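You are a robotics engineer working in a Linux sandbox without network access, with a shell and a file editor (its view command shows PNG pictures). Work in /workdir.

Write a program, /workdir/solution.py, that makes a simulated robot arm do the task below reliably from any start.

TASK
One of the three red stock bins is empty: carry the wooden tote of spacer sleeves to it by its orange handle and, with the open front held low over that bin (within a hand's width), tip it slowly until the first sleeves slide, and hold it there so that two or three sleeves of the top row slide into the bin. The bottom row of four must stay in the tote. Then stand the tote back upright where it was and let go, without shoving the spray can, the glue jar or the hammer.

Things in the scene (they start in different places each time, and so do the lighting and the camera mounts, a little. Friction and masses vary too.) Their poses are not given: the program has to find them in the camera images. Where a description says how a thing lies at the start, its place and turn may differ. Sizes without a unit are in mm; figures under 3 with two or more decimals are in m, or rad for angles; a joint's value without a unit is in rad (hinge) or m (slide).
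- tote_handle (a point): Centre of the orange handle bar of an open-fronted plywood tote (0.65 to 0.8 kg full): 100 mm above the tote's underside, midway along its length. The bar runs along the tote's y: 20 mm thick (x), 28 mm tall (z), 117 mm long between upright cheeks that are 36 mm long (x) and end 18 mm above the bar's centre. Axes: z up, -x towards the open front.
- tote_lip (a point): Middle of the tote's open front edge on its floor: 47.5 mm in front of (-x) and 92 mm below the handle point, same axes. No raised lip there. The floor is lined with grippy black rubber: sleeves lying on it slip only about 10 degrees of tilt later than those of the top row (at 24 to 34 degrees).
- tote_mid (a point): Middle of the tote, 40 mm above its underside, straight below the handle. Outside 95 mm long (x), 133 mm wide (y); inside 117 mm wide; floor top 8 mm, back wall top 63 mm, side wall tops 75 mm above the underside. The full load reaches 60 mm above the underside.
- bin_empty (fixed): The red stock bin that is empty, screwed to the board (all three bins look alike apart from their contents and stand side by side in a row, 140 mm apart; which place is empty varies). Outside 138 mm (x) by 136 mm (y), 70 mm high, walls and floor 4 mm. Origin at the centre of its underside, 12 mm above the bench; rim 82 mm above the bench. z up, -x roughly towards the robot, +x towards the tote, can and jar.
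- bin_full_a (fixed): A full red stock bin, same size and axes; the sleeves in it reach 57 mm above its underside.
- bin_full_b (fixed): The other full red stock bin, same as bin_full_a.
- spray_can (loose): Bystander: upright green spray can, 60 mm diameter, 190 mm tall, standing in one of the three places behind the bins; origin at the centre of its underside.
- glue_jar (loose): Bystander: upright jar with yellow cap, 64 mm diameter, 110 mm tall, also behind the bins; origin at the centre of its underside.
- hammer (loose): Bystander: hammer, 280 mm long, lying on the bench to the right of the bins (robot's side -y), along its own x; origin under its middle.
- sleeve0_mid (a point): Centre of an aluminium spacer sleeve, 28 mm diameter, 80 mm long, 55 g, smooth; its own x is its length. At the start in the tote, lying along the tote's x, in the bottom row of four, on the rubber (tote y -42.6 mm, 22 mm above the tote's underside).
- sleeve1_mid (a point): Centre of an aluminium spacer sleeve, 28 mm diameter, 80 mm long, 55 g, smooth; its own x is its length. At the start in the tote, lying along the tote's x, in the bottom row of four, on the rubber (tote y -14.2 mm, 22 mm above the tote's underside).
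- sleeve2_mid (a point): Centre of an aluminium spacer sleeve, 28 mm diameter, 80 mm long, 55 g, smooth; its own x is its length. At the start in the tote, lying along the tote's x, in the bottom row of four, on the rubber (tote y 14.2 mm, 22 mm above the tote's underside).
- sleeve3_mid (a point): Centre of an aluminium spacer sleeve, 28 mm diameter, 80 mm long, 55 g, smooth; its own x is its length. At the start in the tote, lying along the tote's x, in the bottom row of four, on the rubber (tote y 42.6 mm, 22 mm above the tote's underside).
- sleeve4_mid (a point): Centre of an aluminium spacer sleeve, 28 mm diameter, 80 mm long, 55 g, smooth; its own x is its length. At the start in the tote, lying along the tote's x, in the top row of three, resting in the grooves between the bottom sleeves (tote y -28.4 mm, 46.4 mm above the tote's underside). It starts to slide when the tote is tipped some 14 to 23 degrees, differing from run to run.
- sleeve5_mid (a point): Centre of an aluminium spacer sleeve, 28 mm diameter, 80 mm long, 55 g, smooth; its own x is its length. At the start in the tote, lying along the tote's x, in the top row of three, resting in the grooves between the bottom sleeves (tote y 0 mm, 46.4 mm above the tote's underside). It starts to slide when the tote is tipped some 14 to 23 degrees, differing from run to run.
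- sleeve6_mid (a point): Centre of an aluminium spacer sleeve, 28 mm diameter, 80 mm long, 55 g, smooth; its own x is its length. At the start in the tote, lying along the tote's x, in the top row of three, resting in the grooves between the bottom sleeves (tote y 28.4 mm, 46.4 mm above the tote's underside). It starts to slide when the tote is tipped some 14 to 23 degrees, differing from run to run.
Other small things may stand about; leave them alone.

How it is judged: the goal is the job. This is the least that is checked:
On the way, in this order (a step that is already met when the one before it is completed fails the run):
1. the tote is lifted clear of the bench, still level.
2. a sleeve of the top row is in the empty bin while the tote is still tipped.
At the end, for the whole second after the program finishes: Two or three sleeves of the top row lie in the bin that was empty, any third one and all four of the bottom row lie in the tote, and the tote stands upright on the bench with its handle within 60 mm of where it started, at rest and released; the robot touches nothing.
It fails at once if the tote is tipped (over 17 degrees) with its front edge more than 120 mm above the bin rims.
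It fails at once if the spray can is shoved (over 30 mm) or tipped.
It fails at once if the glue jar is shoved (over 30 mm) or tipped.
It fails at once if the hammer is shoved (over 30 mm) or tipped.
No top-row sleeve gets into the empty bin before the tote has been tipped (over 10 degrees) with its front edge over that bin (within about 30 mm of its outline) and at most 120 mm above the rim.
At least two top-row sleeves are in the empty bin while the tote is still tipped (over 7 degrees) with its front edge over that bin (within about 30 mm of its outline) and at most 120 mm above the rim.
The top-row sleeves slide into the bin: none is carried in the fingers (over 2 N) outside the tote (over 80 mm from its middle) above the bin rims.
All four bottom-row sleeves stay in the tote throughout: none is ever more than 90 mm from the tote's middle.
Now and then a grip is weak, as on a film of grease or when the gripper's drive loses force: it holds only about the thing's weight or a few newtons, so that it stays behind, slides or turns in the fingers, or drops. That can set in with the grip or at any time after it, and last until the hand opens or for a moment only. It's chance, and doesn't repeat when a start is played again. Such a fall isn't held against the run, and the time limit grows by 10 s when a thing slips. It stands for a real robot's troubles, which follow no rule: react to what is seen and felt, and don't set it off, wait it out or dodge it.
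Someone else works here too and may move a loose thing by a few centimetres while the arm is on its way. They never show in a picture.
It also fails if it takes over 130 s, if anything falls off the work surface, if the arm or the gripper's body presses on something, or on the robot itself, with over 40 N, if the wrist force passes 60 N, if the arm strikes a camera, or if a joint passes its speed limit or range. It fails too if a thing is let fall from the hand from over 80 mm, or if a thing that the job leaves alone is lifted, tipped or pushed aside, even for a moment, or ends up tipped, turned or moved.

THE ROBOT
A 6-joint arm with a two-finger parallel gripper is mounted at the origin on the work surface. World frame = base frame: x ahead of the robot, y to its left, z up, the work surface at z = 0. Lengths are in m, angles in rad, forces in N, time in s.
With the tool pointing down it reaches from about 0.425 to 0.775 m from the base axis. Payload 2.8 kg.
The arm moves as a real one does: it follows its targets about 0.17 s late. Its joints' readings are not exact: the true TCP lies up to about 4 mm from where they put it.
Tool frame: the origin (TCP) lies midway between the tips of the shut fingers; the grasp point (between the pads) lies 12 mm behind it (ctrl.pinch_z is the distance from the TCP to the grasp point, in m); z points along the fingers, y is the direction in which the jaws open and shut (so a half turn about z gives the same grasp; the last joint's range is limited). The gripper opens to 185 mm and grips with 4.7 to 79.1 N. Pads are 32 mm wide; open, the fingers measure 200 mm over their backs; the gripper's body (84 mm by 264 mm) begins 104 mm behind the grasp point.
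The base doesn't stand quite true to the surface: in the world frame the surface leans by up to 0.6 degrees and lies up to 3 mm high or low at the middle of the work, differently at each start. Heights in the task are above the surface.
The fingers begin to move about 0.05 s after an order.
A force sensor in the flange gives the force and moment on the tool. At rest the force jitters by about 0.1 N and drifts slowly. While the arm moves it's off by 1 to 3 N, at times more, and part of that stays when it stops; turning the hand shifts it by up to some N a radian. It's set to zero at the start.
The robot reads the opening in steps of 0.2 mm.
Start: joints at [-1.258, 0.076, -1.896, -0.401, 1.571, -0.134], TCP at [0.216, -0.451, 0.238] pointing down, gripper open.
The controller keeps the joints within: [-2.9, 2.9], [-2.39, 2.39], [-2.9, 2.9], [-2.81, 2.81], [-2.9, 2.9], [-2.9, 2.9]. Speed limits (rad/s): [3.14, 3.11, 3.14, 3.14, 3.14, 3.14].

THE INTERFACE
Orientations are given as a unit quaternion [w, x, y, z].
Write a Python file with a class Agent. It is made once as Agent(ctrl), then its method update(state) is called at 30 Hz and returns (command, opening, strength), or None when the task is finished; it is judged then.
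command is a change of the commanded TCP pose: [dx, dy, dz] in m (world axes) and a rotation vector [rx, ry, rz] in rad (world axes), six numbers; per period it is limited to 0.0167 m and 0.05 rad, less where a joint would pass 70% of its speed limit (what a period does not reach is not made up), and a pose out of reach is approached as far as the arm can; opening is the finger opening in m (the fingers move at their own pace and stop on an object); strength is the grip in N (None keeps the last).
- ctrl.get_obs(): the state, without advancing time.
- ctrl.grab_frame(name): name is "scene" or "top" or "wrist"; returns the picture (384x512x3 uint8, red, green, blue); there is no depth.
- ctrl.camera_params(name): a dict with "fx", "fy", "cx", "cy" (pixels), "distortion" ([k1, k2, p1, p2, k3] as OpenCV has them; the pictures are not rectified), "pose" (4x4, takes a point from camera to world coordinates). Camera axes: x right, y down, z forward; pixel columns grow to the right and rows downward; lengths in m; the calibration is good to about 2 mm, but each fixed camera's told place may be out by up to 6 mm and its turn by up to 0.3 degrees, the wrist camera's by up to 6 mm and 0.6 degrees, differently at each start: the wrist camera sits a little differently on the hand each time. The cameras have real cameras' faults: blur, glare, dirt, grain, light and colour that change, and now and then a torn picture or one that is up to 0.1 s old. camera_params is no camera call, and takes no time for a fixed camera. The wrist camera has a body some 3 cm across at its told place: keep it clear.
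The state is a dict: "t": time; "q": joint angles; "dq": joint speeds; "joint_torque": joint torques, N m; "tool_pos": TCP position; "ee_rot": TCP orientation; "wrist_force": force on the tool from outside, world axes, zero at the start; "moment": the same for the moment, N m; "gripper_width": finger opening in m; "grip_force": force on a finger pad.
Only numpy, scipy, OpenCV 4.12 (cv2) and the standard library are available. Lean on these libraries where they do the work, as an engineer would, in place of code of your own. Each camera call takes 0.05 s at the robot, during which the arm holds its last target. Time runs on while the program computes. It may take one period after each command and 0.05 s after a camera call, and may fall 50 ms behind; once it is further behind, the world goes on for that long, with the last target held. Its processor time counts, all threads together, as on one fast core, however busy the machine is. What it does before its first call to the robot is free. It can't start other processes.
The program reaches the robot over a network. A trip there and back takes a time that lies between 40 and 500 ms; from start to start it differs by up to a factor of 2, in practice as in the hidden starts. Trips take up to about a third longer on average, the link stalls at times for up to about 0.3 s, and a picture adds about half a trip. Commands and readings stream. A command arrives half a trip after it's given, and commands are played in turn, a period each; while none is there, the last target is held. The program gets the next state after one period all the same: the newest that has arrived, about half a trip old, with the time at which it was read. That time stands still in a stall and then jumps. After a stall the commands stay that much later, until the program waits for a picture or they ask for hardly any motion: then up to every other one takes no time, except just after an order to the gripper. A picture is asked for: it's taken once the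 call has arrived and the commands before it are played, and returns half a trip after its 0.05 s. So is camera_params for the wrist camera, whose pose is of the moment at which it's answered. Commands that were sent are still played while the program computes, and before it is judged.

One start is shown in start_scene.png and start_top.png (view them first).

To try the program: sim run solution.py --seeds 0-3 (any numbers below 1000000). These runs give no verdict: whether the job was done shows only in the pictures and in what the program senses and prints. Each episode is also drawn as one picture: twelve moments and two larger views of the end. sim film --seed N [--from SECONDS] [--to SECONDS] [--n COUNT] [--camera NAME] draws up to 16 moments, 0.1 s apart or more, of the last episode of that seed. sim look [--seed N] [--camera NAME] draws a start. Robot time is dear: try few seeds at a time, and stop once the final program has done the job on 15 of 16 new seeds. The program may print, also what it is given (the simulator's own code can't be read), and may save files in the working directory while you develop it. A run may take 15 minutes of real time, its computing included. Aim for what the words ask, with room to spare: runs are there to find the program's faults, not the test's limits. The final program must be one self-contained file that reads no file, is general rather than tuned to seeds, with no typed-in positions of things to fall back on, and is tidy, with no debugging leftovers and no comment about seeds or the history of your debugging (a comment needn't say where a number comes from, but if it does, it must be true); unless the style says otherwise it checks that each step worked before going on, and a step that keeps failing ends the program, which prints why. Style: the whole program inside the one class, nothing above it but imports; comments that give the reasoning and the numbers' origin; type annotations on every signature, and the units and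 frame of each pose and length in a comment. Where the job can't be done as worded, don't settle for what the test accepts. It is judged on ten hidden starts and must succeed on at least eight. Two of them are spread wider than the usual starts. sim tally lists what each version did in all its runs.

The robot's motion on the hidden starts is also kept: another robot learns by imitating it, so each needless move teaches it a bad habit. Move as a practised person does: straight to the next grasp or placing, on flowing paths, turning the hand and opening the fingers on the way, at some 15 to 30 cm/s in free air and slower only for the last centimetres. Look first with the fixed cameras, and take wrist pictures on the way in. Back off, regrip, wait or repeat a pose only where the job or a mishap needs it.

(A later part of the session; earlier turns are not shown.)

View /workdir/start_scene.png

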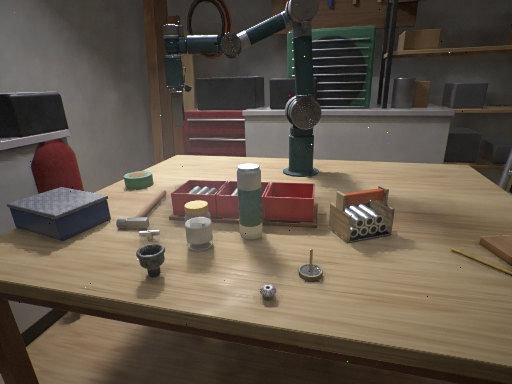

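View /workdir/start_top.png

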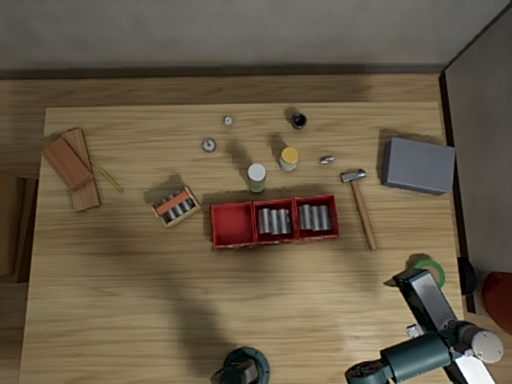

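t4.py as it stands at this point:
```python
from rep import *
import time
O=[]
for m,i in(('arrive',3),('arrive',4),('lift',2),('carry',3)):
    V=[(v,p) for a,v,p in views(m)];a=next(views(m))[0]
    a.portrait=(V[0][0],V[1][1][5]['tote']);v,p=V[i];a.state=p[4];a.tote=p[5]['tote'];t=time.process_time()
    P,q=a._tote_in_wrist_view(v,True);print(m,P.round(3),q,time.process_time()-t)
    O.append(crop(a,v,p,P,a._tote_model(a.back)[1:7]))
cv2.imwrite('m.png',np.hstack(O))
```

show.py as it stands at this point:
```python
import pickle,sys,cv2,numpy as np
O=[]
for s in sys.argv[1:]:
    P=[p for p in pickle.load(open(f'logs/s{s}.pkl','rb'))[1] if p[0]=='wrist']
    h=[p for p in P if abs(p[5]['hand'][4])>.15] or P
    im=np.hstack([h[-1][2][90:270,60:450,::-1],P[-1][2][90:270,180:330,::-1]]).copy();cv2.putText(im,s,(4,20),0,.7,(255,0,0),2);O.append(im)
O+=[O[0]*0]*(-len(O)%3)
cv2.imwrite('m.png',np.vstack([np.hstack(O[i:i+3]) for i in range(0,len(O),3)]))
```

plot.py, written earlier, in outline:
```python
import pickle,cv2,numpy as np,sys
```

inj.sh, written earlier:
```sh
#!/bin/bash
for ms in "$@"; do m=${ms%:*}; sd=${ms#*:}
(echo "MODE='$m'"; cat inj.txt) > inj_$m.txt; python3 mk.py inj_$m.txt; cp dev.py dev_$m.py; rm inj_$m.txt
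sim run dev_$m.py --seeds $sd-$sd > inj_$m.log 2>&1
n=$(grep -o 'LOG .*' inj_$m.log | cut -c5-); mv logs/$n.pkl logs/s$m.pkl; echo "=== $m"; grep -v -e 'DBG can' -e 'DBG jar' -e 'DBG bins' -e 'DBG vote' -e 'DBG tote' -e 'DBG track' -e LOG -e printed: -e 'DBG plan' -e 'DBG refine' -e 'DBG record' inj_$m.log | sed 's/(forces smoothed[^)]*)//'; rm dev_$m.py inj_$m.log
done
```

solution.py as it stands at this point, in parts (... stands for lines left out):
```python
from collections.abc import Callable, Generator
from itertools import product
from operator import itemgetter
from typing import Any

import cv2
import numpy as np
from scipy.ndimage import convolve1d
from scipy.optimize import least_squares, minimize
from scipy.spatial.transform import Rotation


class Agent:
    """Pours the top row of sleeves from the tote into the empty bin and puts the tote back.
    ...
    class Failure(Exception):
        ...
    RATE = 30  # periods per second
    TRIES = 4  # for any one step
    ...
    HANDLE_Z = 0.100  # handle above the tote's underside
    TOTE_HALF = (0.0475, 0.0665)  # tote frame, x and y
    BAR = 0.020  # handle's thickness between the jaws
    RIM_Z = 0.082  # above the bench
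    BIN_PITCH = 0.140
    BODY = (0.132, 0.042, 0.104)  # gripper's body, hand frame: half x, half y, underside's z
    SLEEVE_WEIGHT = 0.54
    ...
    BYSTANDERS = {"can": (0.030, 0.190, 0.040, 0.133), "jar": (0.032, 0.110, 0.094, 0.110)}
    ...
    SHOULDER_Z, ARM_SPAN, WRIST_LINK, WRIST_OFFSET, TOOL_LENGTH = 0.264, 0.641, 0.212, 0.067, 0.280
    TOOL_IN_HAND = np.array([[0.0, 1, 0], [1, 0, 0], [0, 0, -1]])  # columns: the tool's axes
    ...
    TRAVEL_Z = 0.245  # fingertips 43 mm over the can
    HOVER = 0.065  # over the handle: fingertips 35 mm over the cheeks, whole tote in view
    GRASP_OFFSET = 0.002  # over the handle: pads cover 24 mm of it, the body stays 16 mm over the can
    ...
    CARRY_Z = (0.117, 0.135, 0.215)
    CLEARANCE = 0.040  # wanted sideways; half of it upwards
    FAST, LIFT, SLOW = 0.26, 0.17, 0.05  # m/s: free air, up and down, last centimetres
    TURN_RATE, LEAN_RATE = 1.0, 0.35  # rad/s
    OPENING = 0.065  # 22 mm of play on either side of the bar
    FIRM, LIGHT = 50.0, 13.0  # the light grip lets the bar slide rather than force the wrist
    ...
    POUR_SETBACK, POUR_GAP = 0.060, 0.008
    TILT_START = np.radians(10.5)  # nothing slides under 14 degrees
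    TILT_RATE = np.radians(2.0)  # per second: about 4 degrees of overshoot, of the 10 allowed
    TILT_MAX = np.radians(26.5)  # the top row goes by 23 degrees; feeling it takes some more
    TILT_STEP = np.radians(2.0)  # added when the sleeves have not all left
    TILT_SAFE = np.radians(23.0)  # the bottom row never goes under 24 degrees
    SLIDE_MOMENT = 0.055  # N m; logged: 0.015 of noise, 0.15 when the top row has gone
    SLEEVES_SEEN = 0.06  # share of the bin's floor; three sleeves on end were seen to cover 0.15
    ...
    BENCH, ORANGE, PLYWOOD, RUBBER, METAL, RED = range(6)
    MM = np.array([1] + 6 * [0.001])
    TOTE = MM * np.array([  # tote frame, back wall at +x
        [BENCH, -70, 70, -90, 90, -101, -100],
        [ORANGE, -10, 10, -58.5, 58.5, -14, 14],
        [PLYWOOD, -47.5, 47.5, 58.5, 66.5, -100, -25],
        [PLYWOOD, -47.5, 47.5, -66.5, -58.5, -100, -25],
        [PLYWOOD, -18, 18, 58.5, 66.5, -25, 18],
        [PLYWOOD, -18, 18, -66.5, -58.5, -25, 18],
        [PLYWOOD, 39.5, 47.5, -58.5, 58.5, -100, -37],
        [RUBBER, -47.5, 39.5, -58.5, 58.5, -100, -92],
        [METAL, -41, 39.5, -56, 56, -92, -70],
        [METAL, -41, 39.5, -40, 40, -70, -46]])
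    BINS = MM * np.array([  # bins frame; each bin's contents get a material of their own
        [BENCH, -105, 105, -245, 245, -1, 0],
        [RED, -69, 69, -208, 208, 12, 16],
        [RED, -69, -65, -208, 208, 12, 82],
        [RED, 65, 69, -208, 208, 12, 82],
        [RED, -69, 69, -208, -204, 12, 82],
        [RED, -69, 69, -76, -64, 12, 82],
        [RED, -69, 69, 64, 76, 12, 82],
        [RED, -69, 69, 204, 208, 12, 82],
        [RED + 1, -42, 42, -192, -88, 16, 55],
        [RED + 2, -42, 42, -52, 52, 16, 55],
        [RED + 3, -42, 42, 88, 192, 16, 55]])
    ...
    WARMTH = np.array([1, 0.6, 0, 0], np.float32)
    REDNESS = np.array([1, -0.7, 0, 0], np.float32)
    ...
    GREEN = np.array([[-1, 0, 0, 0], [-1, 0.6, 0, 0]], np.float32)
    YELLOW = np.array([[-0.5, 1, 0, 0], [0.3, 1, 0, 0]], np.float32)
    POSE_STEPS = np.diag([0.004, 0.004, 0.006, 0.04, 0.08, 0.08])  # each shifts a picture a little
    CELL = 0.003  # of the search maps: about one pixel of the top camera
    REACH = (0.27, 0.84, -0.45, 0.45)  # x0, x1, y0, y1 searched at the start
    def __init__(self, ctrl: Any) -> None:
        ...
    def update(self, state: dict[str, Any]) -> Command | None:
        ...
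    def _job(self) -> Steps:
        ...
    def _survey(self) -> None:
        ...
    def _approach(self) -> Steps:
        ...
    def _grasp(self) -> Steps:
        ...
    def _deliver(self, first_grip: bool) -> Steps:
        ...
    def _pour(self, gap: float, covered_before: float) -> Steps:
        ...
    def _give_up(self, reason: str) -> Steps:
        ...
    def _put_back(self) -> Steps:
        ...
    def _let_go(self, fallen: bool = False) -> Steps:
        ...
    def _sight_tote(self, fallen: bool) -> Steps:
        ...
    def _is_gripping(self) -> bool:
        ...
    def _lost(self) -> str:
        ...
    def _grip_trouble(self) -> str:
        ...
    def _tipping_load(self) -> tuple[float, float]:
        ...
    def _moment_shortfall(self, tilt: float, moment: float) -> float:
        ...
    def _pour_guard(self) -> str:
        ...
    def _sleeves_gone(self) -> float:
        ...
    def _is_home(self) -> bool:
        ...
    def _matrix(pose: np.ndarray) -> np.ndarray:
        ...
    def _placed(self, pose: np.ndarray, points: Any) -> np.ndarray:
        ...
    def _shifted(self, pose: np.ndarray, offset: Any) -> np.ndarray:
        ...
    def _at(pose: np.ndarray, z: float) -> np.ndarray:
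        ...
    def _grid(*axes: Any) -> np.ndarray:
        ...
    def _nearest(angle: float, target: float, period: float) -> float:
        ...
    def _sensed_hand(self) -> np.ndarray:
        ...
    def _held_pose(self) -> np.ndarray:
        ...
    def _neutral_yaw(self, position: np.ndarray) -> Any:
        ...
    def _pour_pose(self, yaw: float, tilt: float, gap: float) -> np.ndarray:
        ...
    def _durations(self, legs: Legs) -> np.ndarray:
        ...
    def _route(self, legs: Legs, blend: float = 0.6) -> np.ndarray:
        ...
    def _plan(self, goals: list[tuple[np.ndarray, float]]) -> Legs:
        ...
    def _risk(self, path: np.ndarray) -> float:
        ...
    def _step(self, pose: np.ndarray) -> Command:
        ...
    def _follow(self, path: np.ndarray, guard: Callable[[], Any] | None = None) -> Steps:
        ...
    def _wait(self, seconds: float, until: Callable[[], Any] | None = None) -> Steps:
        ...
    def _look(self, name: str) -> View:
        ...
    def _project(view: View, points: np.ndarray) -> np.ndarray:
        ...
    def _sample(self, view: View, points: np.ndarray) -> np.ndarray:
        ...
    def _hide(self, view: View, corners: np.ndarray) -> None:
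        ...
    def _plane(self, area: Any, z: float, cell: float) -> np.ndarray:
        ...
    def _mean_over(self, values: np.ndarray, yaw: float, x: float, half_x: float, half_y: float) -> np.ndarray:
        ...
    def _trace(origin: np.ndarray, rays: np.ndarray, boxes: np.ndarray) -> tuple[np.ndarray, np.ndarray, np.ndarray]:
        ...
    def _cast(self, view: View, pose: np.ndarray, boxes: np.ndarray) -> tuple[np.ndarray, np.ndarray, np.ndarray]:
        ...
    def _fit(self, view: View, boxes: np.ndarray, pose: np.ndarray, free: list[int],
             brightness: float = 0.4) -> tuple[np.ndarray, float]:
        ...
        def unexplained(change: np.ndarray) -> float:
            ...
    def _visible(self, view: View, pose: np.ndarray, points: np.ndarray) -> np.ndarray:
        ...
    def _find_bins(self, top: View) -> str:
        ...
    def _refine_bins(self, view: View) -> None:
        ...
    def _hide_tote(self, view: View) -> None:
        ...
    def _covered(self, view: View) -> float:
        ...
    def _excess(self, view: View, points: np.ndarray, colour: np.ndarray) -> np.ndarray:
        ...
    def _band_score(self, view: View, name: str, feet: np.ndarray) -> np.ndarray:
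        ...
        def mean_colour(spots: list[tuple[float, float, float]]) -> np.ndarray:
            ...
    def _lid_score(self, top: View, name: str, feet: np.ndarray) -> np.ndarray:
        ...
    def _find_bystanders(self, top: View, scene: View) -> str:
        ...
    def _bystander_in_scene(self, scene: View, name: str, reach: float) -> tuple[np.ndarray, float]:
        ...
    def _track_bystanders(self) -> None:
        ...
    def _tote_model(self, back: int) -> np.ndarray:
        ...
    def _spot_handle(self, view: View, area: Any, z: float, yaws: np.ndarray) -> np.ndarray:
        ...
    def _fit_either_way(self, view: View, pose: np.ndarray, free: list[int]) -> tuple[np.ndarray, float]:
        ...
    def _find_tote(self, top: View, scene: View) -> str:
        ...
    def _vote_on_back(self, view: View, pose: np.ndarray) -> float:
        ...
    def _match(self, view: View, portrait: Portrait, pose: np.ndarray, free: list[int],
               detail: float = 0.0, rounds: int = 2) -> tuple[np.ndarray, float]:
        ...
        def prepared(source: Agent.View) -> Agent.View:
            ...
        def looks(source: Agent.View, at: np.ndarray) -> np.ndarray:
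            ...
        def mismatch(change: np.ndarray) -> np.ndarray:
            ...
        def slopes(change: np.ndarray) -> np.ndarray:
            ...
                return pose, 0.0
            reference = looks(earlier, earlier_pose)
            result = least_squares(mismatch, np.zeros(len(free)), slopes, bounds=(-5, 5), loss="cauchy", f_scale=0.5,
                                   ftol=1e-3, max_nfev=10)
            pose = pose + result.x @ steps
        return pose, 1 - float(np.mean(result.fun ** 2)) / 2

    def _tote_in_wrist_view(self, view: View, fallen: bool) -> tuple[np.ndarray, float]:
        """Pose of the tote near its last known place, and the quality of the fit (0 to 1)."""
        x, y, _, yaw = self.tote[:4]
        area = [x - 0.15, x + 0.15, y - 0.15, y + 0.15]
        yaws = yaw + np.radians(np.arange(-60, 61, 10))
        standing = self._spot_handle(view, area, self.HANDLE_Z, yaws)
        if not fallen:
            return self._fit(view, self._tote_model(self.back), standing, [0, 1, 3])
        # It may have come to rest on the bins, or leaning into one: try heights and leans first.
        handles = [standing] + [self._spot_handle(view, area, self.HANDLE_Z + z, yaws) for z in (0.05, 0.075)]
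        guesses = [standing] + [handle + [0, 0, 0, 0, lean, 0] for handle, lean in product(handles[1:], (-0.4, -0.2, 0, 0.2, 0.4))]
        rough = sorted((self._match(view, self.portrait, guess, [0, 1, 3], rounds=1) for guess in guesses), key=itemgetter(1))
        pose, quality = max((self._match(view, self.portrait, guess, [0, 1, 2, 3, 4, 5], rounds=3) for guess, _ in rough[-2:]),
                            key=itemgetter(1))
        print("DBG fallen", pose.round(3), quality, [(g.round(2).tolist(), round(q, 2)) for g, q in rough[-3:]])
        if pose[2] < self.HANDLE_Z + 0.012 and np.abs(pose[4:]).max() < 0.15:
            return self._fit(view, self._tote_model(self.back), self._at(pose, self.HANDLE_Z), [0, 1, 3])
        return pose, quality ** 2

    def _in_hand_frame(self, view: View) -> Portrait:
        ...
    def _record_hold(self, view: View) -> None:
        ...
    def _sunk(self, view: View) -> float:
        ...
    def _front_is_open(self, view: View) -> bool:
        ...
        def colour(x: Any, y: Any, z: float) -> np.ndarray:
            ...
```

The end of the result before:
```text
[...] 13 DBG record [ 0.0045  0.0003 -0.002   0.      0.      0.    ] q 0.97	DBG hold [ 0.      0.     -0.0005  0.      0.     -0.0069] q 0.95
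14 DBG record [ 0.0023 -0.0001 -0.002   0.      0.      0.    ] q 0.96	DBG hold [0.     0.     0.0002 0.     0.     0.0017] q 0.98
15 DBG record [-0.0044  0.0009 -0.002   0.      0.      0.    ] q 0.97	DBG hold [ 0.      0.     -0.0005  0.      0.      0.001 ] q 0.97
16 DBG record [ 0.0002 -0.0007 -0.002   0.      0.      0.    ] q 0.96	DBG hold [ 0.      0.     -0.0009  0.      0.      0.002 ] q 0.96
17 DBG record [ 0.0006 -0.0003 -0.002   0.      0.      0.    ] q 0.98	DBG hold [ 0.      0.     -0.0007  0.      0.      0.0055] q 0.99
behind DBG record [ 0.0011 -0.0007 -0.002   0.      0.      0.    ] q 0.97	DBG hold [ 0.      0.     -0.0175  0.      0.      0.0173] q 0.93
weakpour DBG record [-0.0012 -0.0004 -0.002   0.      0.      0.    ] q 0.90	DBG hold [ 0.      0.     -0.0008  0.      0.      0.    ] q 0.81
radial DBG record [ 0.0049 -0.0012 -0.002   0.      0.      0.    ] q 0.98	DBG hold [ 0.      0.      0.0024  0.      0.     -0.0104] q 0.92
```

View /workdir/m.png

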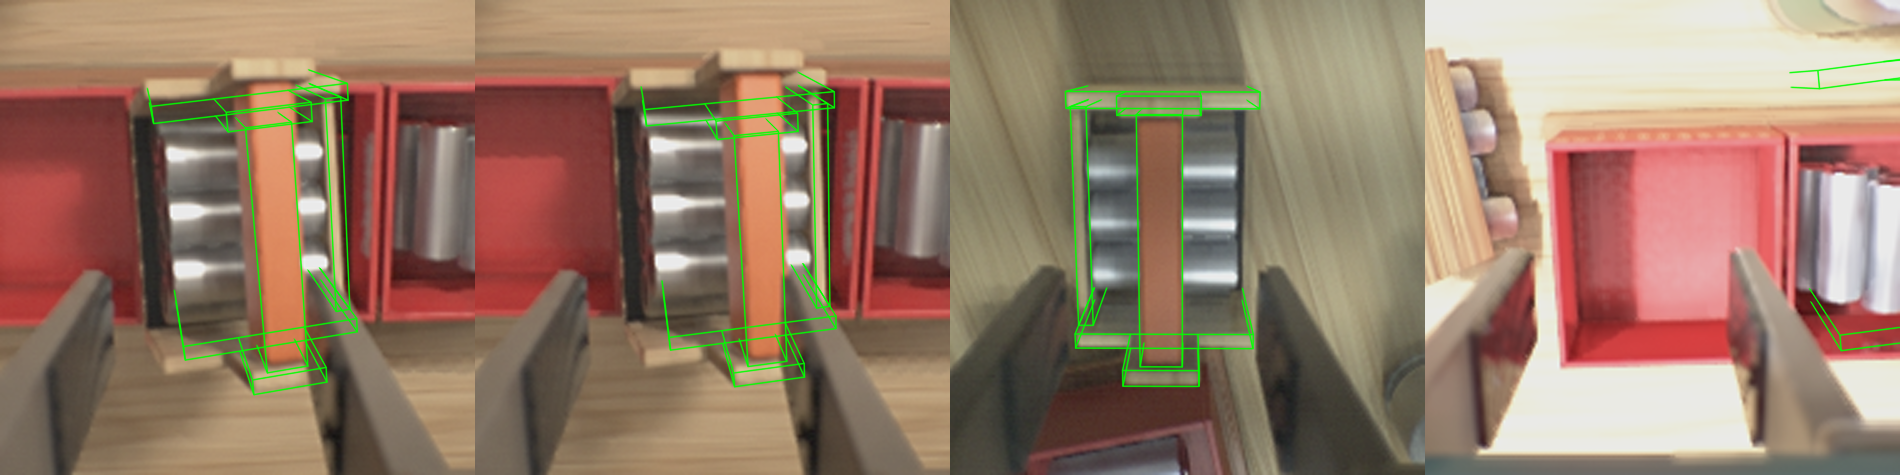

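```bash
cd /workdir; python3 - <<'E'
exec(open('ed.py').read())
cut("        # It may have come to rest on the bins","        if pose[2] < self.HANDLE_Z + 0.012",'''        # It may have come to rest on the bins, or leaning into one.
        fits = []
        for guess in (standing, self._spot_handle(view, area, self.HANDLE_Z + self.RIM_Z - 0.01, yaws)):
            for _ in range(2):
                guess = self._range_by_bar(view, self._match(view, self.portrait, guess, [0, 1, 3], rounds=1)[0])
            fits += [self._match(view, self.portrait, guess + [0, 0, 0, 0, lean, 0], [0, 1, 3, 4]) for lean in (-0.3, 0, 0.3)]
        pose, quality = max(fits, key=itemgetter(1))
        print("DBG fallen", pose.round(3), round(quality, 2))
''')
rep("    def _tote_in_wrist_view(",'''    def _range_by_bar(self, view: View, pose: np.ndarray) -> np.ndarray:
        """Move the tote's pose along the line of sight until the orange bar has its true length."""
        length, top = 2 * self.TOTE[1, 4], self.TOTE[1, 6]
        along = np.arange(-0.12, 0.12, 0.001)
        line = self._grid([0], along, [top])
        earlier = self._sample(self.portrait[0], self._placed(self.portrait[1], line))[:, :2]
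        orange = np.median(earlier[np.abs(along) < 0.05], axis=0)
        cheek = np.median(earlier[np.abs(np.abs(along) - 0.063) < 0.002], axis=0)
        colours = self._sample(view, self._placed(pose, line))[:, :2]
        runs, count = label(median_filter((colours - (orange + cheek) / 2) @ (orange - cheek) > 0, 5))
        if not count:
            return pose
        bar = along[runs == 1 + np.bincount(runs)[1:].argmax()]
        if not 0.6 < np.ptp(bar) / length < 1.5:
            return pose
        eye = view["pose"][:3, 3]
        middle = eye + (self._placed(pose, [0, bar.mean(), top]) - eye) * length / (np.ptp(bar) + 0.001)
        return self._shifted(np.r_[middle, pose[3:]], [0, 0, -top])

    def _tote_in_wrist_view(''')
rep("import convolve1d","import convolve1d, label, median_filter")
rep("if pose[2] < self.HANDLE_Z + 0.012 and np.abs(pose[4:]).max() < 0.15:","if pose[2] < self.HANDLE_Z + 0.02 and abs(pose[4]) < 0.15:")
save()
E
OMP_NUM_THREADS=1 python3 t4.py
```

View /workdir/m.png

```text
DBG fallen [ 0.425 -0.056  0.181 -1.509  0.22   0.   ] 0.9
arrive [ 0.425 -0.056  0.181 -1.509  0.22   0.   ] 0.8174215595719202 1.2767381850000001
DBG fallen [ 0.43  -0.058  0.185 -1.54   0.226  0.   ] 0.91
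arrive [ 0.43  -0.058  0.185 -1.54   0.226  0.   ] 0.8290892640545194 1.3068008999999998
DBG fallen [ 0.56   0.22   0.096 -0.329  0.005  0.   ] 0.99
lift [ 0.561  0.221  0.1   -0.324  0.     0.   ] 0.8793190257391267 1.5117440430000002
DBG fallen [ 0.557 -0.084  0.155 -1.473  0.265  0.   ] 0.43
carry [ 0.557 -0.084  0.155 -1.473  0.265  0.   ] 0.18111705191469762 0.9981850659999996
```

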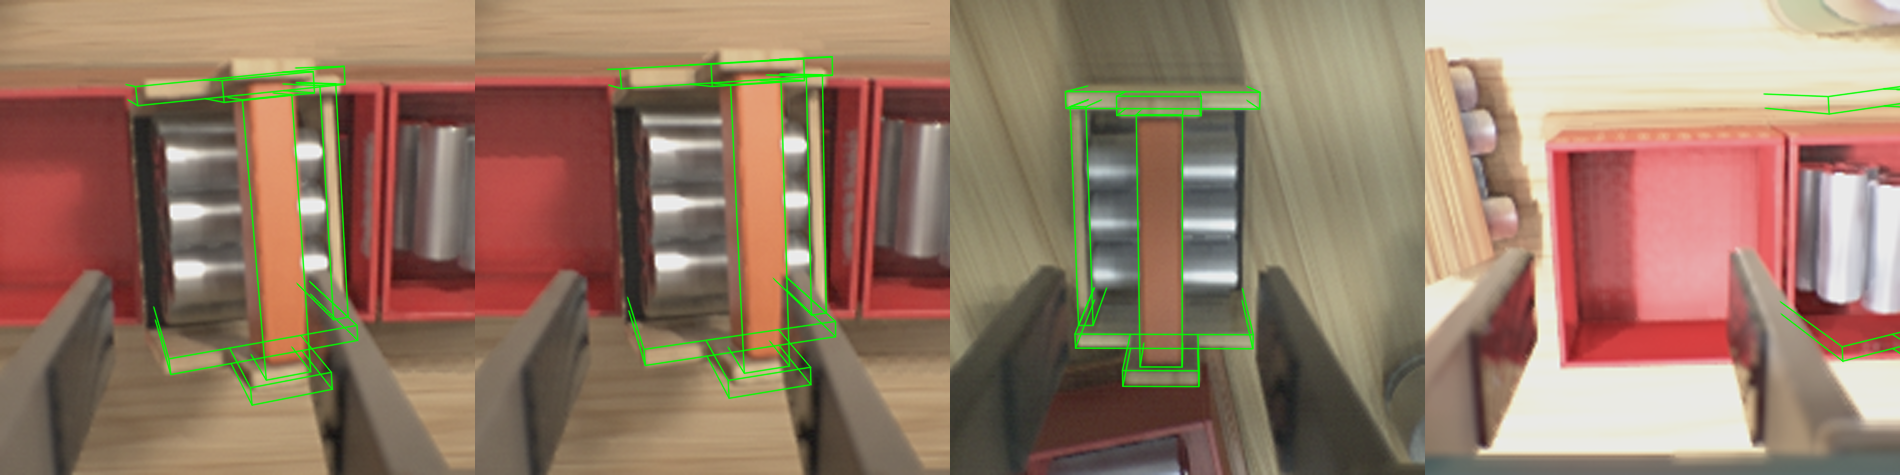

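```bash
cd /workdir; sed -i 's/if s.n<7: o=.026/if s.n<9: o=(.05 if MODE=="pour" else .026)/' inj.txt; ./inj.sh arrive:25 weakpour:28 pour:13; python3 show.py arrive weakpour pour
```

View /workdir/m.png

```text
=== arrive
seed 25: ran (42.63 s, 0.95 s of it while the program computed)
  peaks : {'wrist_N': 14.27, 'joint_speed': 0.27}
    DBG sight [ 0.6045 -0.2349  0.1    -2.9395  0.      0.    ] q 0.89 d [ 0.0077  0.0024  0.     -0.0035  0.      0.    ]
    DBG hold [0.     0.     0.0002 0.     0.     0.0017] q 0.96
    Grip lost at 11.6 s: looking for the tote.
    DBG fallen [ 0.428 -0.055  0.181 -1.514  0.209  0.   ] 0.91
    DBG sight [ 0.4285 -0.0551  0.1809 -1.5141  0.2092  0.    ] q 0.83 d [ 0.0123 -0.0211 -0.0124  0.0912  0.2091 -0.0008]
    DBG fallen [ 0.427 -0.06   0.184 -1.599  0.251  0.   ] 0.93
    DBG sight [ 0.4271 -0.0604  0.1842 -1.5993  0.2509  0.    ] q 0.87 d [-0.0013 -0.0053  0.0033 -0.0852  0.0417  0.    ]
    DBG hold [ 0.      0.     -0.001   0.      0.     -0.0045] q 0.97
    DBG open 0.028 0.192
    Held at 14.3 degrees: about -1.5 sleeves lighter, 0% of the bin's floor covered (bare: 0%).
    DBG hold [0. 0. 0. 0. 0. 0.] q 0.00
    Held at 14.3 degrees: about -1.4 sleeves lighter, 0% of the bin's floor covered (bare: 0%).
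    DBG hold [0. 0. 0. 0. 0. 0.] q 0.00
    Held at 14.3 degrees: about -1.4 sleeves lighter, 0% of the bin's floor covered (bare: 0%).
    DBG hold [0. 0. 0. 0. 0. 0.] q 0.00
    Held at 21.8 degrees: about 5.0 sleeves lighter, 36% of the bin's floor covered (bare: 0%).
    DBG sight [ 0.6086 -0.2445  0.1    -2.9383  0.      0.    ] q 0.88 d [ 0.0042 -0.0096  0.001   0.0012  0.      0.    ]
    Done: sleeves poured, tote back in its place.
seed 25 drawn, picture: /workdir/pics/film_60_25.png
1 run
=== weakpour
seed 28: ran (39.0 s, 0.33 s of it while the program computed)
  peaks : {'wrist_N': 9.56, 'joint_speed': 0.41}
    DBG sight [ 0.6089  0.006   0.1    -0.1832  0.      0.    ] q 0.83 d [ 0.0012 -0.0005  0.     -0.0016  0.      0.    ]
    DBG hold [ 0.      0.     -0.0008  0.      0.     -0.003 ] q 0.80
    DBG open 0.007 0.145
    Grip weak at 16.3 s: looking for the tote.
    DBG sight [ 0.6104  0.0057  0.1    -0.1839  0.      0.    ] q 0.83 d [ 0.0015 -0.0003  0.001  -0.0006  0.      0.    ]
    DBG hold [ 0.      0.     -0.0007  0.      0.      0.0072] q 0.81
    DBG open 0.006 0.146
    Held at 22.9 degrees: about 2.9 sleeves lighter, 25% of the bin's floor covered (bare: 7%).
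    DBG sight [ 0.6103  0.0057  0.1    -0.185   0.      0.    ] q 0.85 d [ 0.0014 -0.0004  0.001  -0.0018  0.      0.    ]
    Done: sleeves poured, tote back in its place.
seed 28 drawn, picture: /workdir/pics/film_61_28.png
1 run
=== pour
seed 13: ran (36.87 s, 0.98 s of it while the program computed)
  peaks : {'wrist_N': 10.95, 'joint_speed': 0.25}
    DBG sight [ 0.5749  0.2802  0.1    -0.0918  0.      0.    ] q 0.87 d [-0.0009 -0.005   0.      0.0408  0.      0.    ]
    DBG hold [ 0.      0.     -0.0005  0.      0.     -0.0079] q 0.95
    DBG open 0.008 0.194
    Grip lost at 15.4 s: looking for the tote.
    DBG fallen [ 0.489  0.016  0.184 -1.593 -0.016  0.   ] 0.99
    DBG sight [ 0.4888  0.0162  0.1843 -1.593  -0.0156  0.    ] q 0.98 d [-0.0045 -0.0176  0.0028  0.0391 -0.1769 -0.0031]
    DBG fallen [ 0.487  0.015  0.183 -1.577 -0.018  0.   ] 0.99
    DBG sight [ 0.4871  0.0154  0.1828 -1.5767 -0.0182  0.    ] q 0.97 d [-0.0018 -0.0008 -0.0015  0.0163 -0.0026  0.    ]
    DBG hold [ 0.      0.     -0.0006  0.      0.     -0.0045] q 0.99
    DBG open 0.011 0.202
    Held at 18.8 degrees: about 3.3 sleeves lighter, 21% of the bin's floor covered (bare: 0%).
    DBG sight [ 0.5766  0.2804  0.1    -0.0882  0.      0.    ] q 0.88 d [0.0017 0.0001 0.001  0.0037 0.     0.    ]
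    Done: sleeves poured, tote back in its place.
seed 13 drawn, picture: /workdir/pics/film_62_13.png
1 run
```

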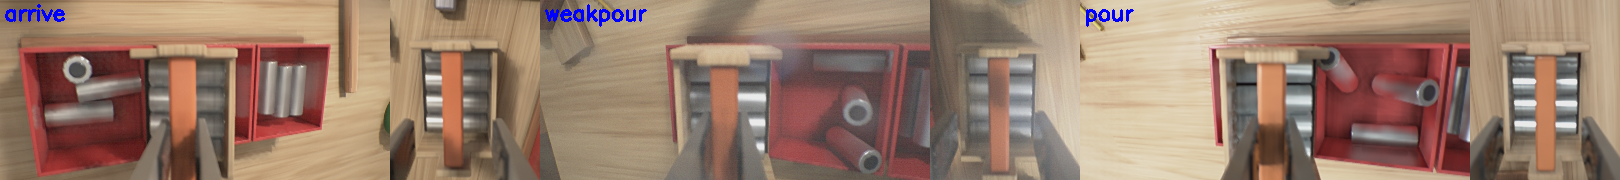

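```bash
cd /workdir; python3 plot.py logs/sarrive.pkl 19 36; cat > t7.py <<'E'
import pickle,sys,numpy as np
from solution import Agent
for s in sys.argv[1:]:
    tr=pickle.load(open(f'logs/s{s}.pkl','rb'))[3];a=Agent(None);o=[]
    for i in range(9,len(tr)+1):
        a.trace=tr[:i];t,m=np.median(tr[i-5:i],axis=0)
        if t>np.radians(12):o.append((np.degrees(t),a._moment_shortfall(t,m)))
    o=np.array(o);e=o[o[:,0]<o[-1,0]-1.8,1]
    print(s,'trigger %.1f'%o[-1,0],'early max %.3f min %.3f'%((e.max(),e.min()) if len(e) else (0,0)))
E
python3 t7.py 0 6 7 8 9 {10..17} behind weak lift moved flip radial pour weakpour
```

View /workdir/m.png

```text
0 trigger 15.8 early max 0.037 min -0.001
6 trigger 22.3 early max 0.046 min -0.036
7 trigger 18.1 early max 0.021 min -0.026
8 trigger 19.7 early max 0.046 min -0.006
9 trigger 19.7 early max 0.058 min -0.015
10 trigger 21.2 early max 0.042 min -0.025
11 trigger 19.0 early max 0.044 min -0.003
12 trigger 21.4 early max 0.036 min -0.038
13 trigger 18.5 early max 0.045 min -0.008
14 trigger 15.3 early max 0.049 min -0.009
15 trigger 17.8 early max 0.021 min -0.026
16 trigger 20.7 early max 0.022 min -0.026
17 trigger 17.5 early max 0.062 min 0.005
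behind trigger 17.4 early max 0.033 min -0.005
weak trigger 19.3 early max 0.039 min -0.011
lift trigger 18.9 early max 0.036 min -0.010
moved trigger 17.0 early max 0.045 min -0.016
flip trigger 20.2 early max 0.025 min -0.010
radial trigger 20.9 early max 0.043 min -0.035
pour trigger 17.5 early max 0.033 min -0.003
weakpour trigger 21.8 early max 0.049 min -0.021
```

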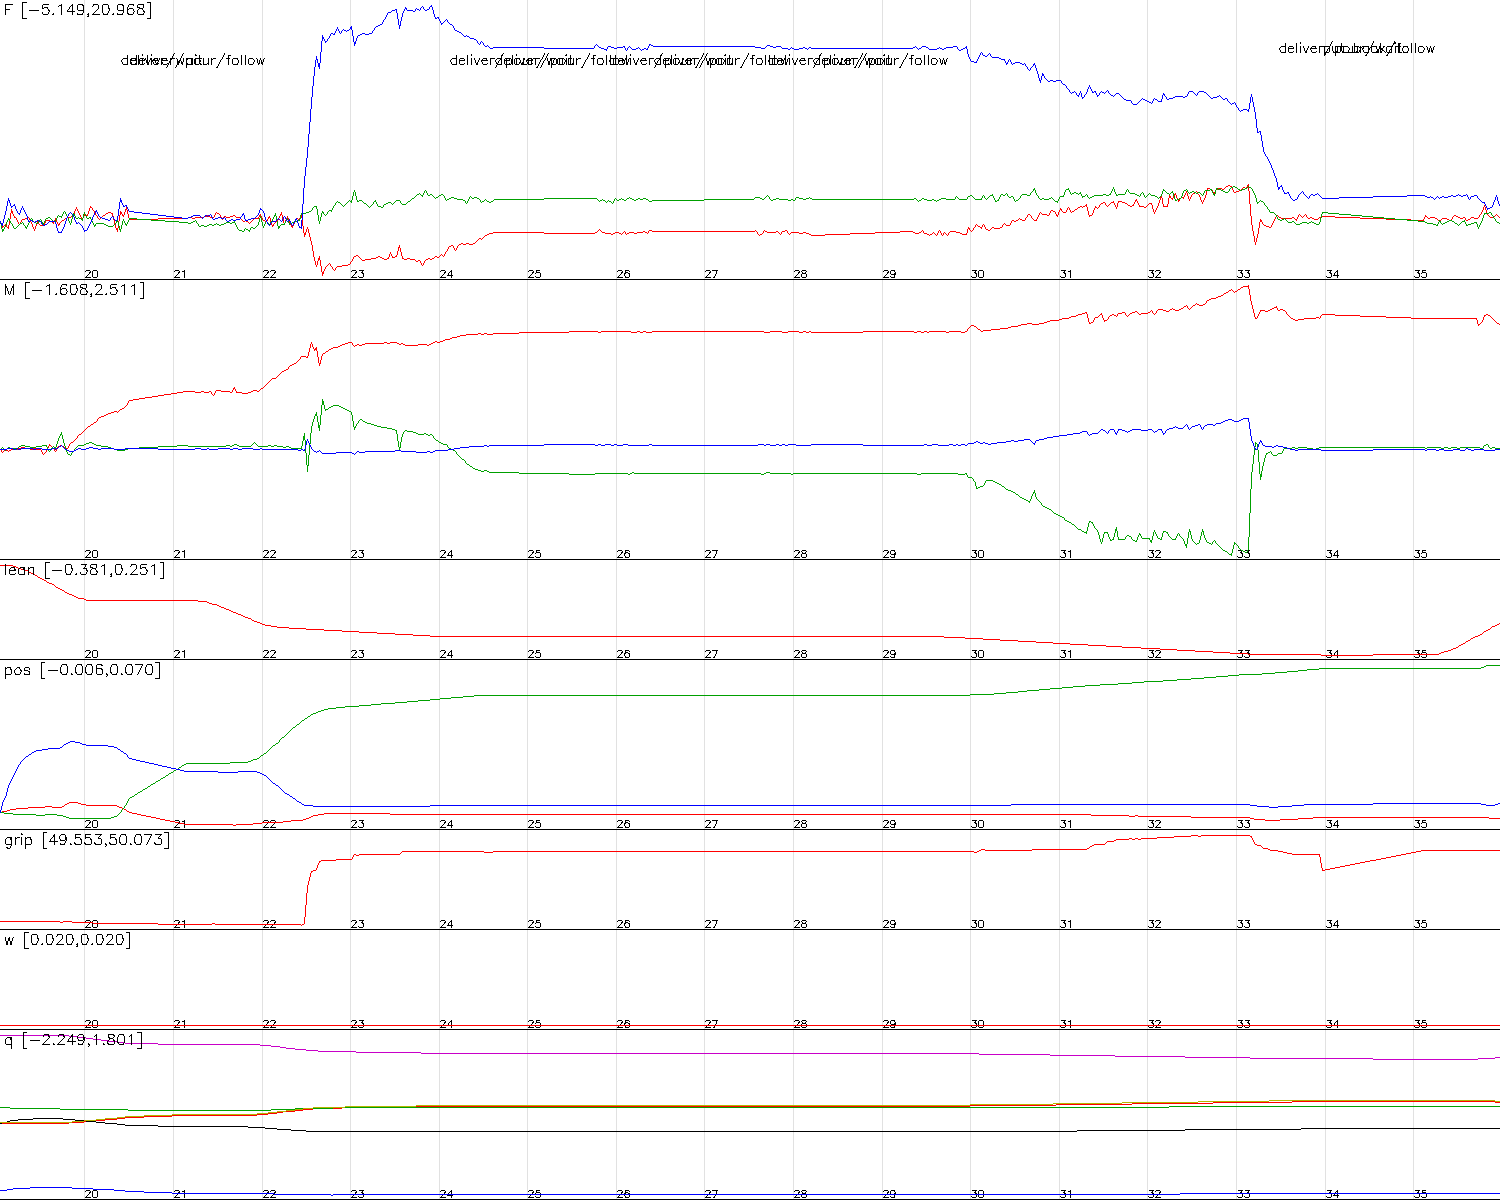

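```bash
cd /workdir; cat > t7.py <<'E'
import pickle,sys,numpy as np,cv2
from solution import Agent
from plot import plot
class C: pinch_z=.0115
O=[]
for s in sys.argv[1:]:
    L,P,_,tr=pickle.load(open(f'logs/s{s}.pkl','rb'));a=Agent(C());a.back=int(P[-1][5]['back']);o=[];F=[]
    L=[l for l in L if 'pour' in l['tag']];tr=[]
    for l in L:a.state=l;tr.append(a._tipping_load());F.append(l['wrist_force'][2])
    for i in range(12,len(tr)+1):
        a.trace=tr[:i];r=[]
        for n in(5,11):
            t,m=np.median(tr[i-n:i],axis=0);r.append(a._moment_shortfall(t,m))
        if tr[i-1][0]>np.radians(11):o.append((L[i-1]['t'],*r,.055,-.05,.2,(np.median(F[i-5:i])-np.median(F[:8]))/20))
    o=np.array(o);Y=np.clip(o[:,[1,2,6,3,4,5]],-.05,.2);O.append(plot(o[:,0],Y,s,W=380,H=230))
O+=[O[0]*0]*(-len(O)%4);cv2.imwrite('m.png',np.vstack([np.hstack(O[i:i+4]) for i in range(0,len(O),4)]))
E
python3 t7.py 0 6 7 8 9 {10..17} behind weak lift moved flip radial
```

View /workdir/m.png

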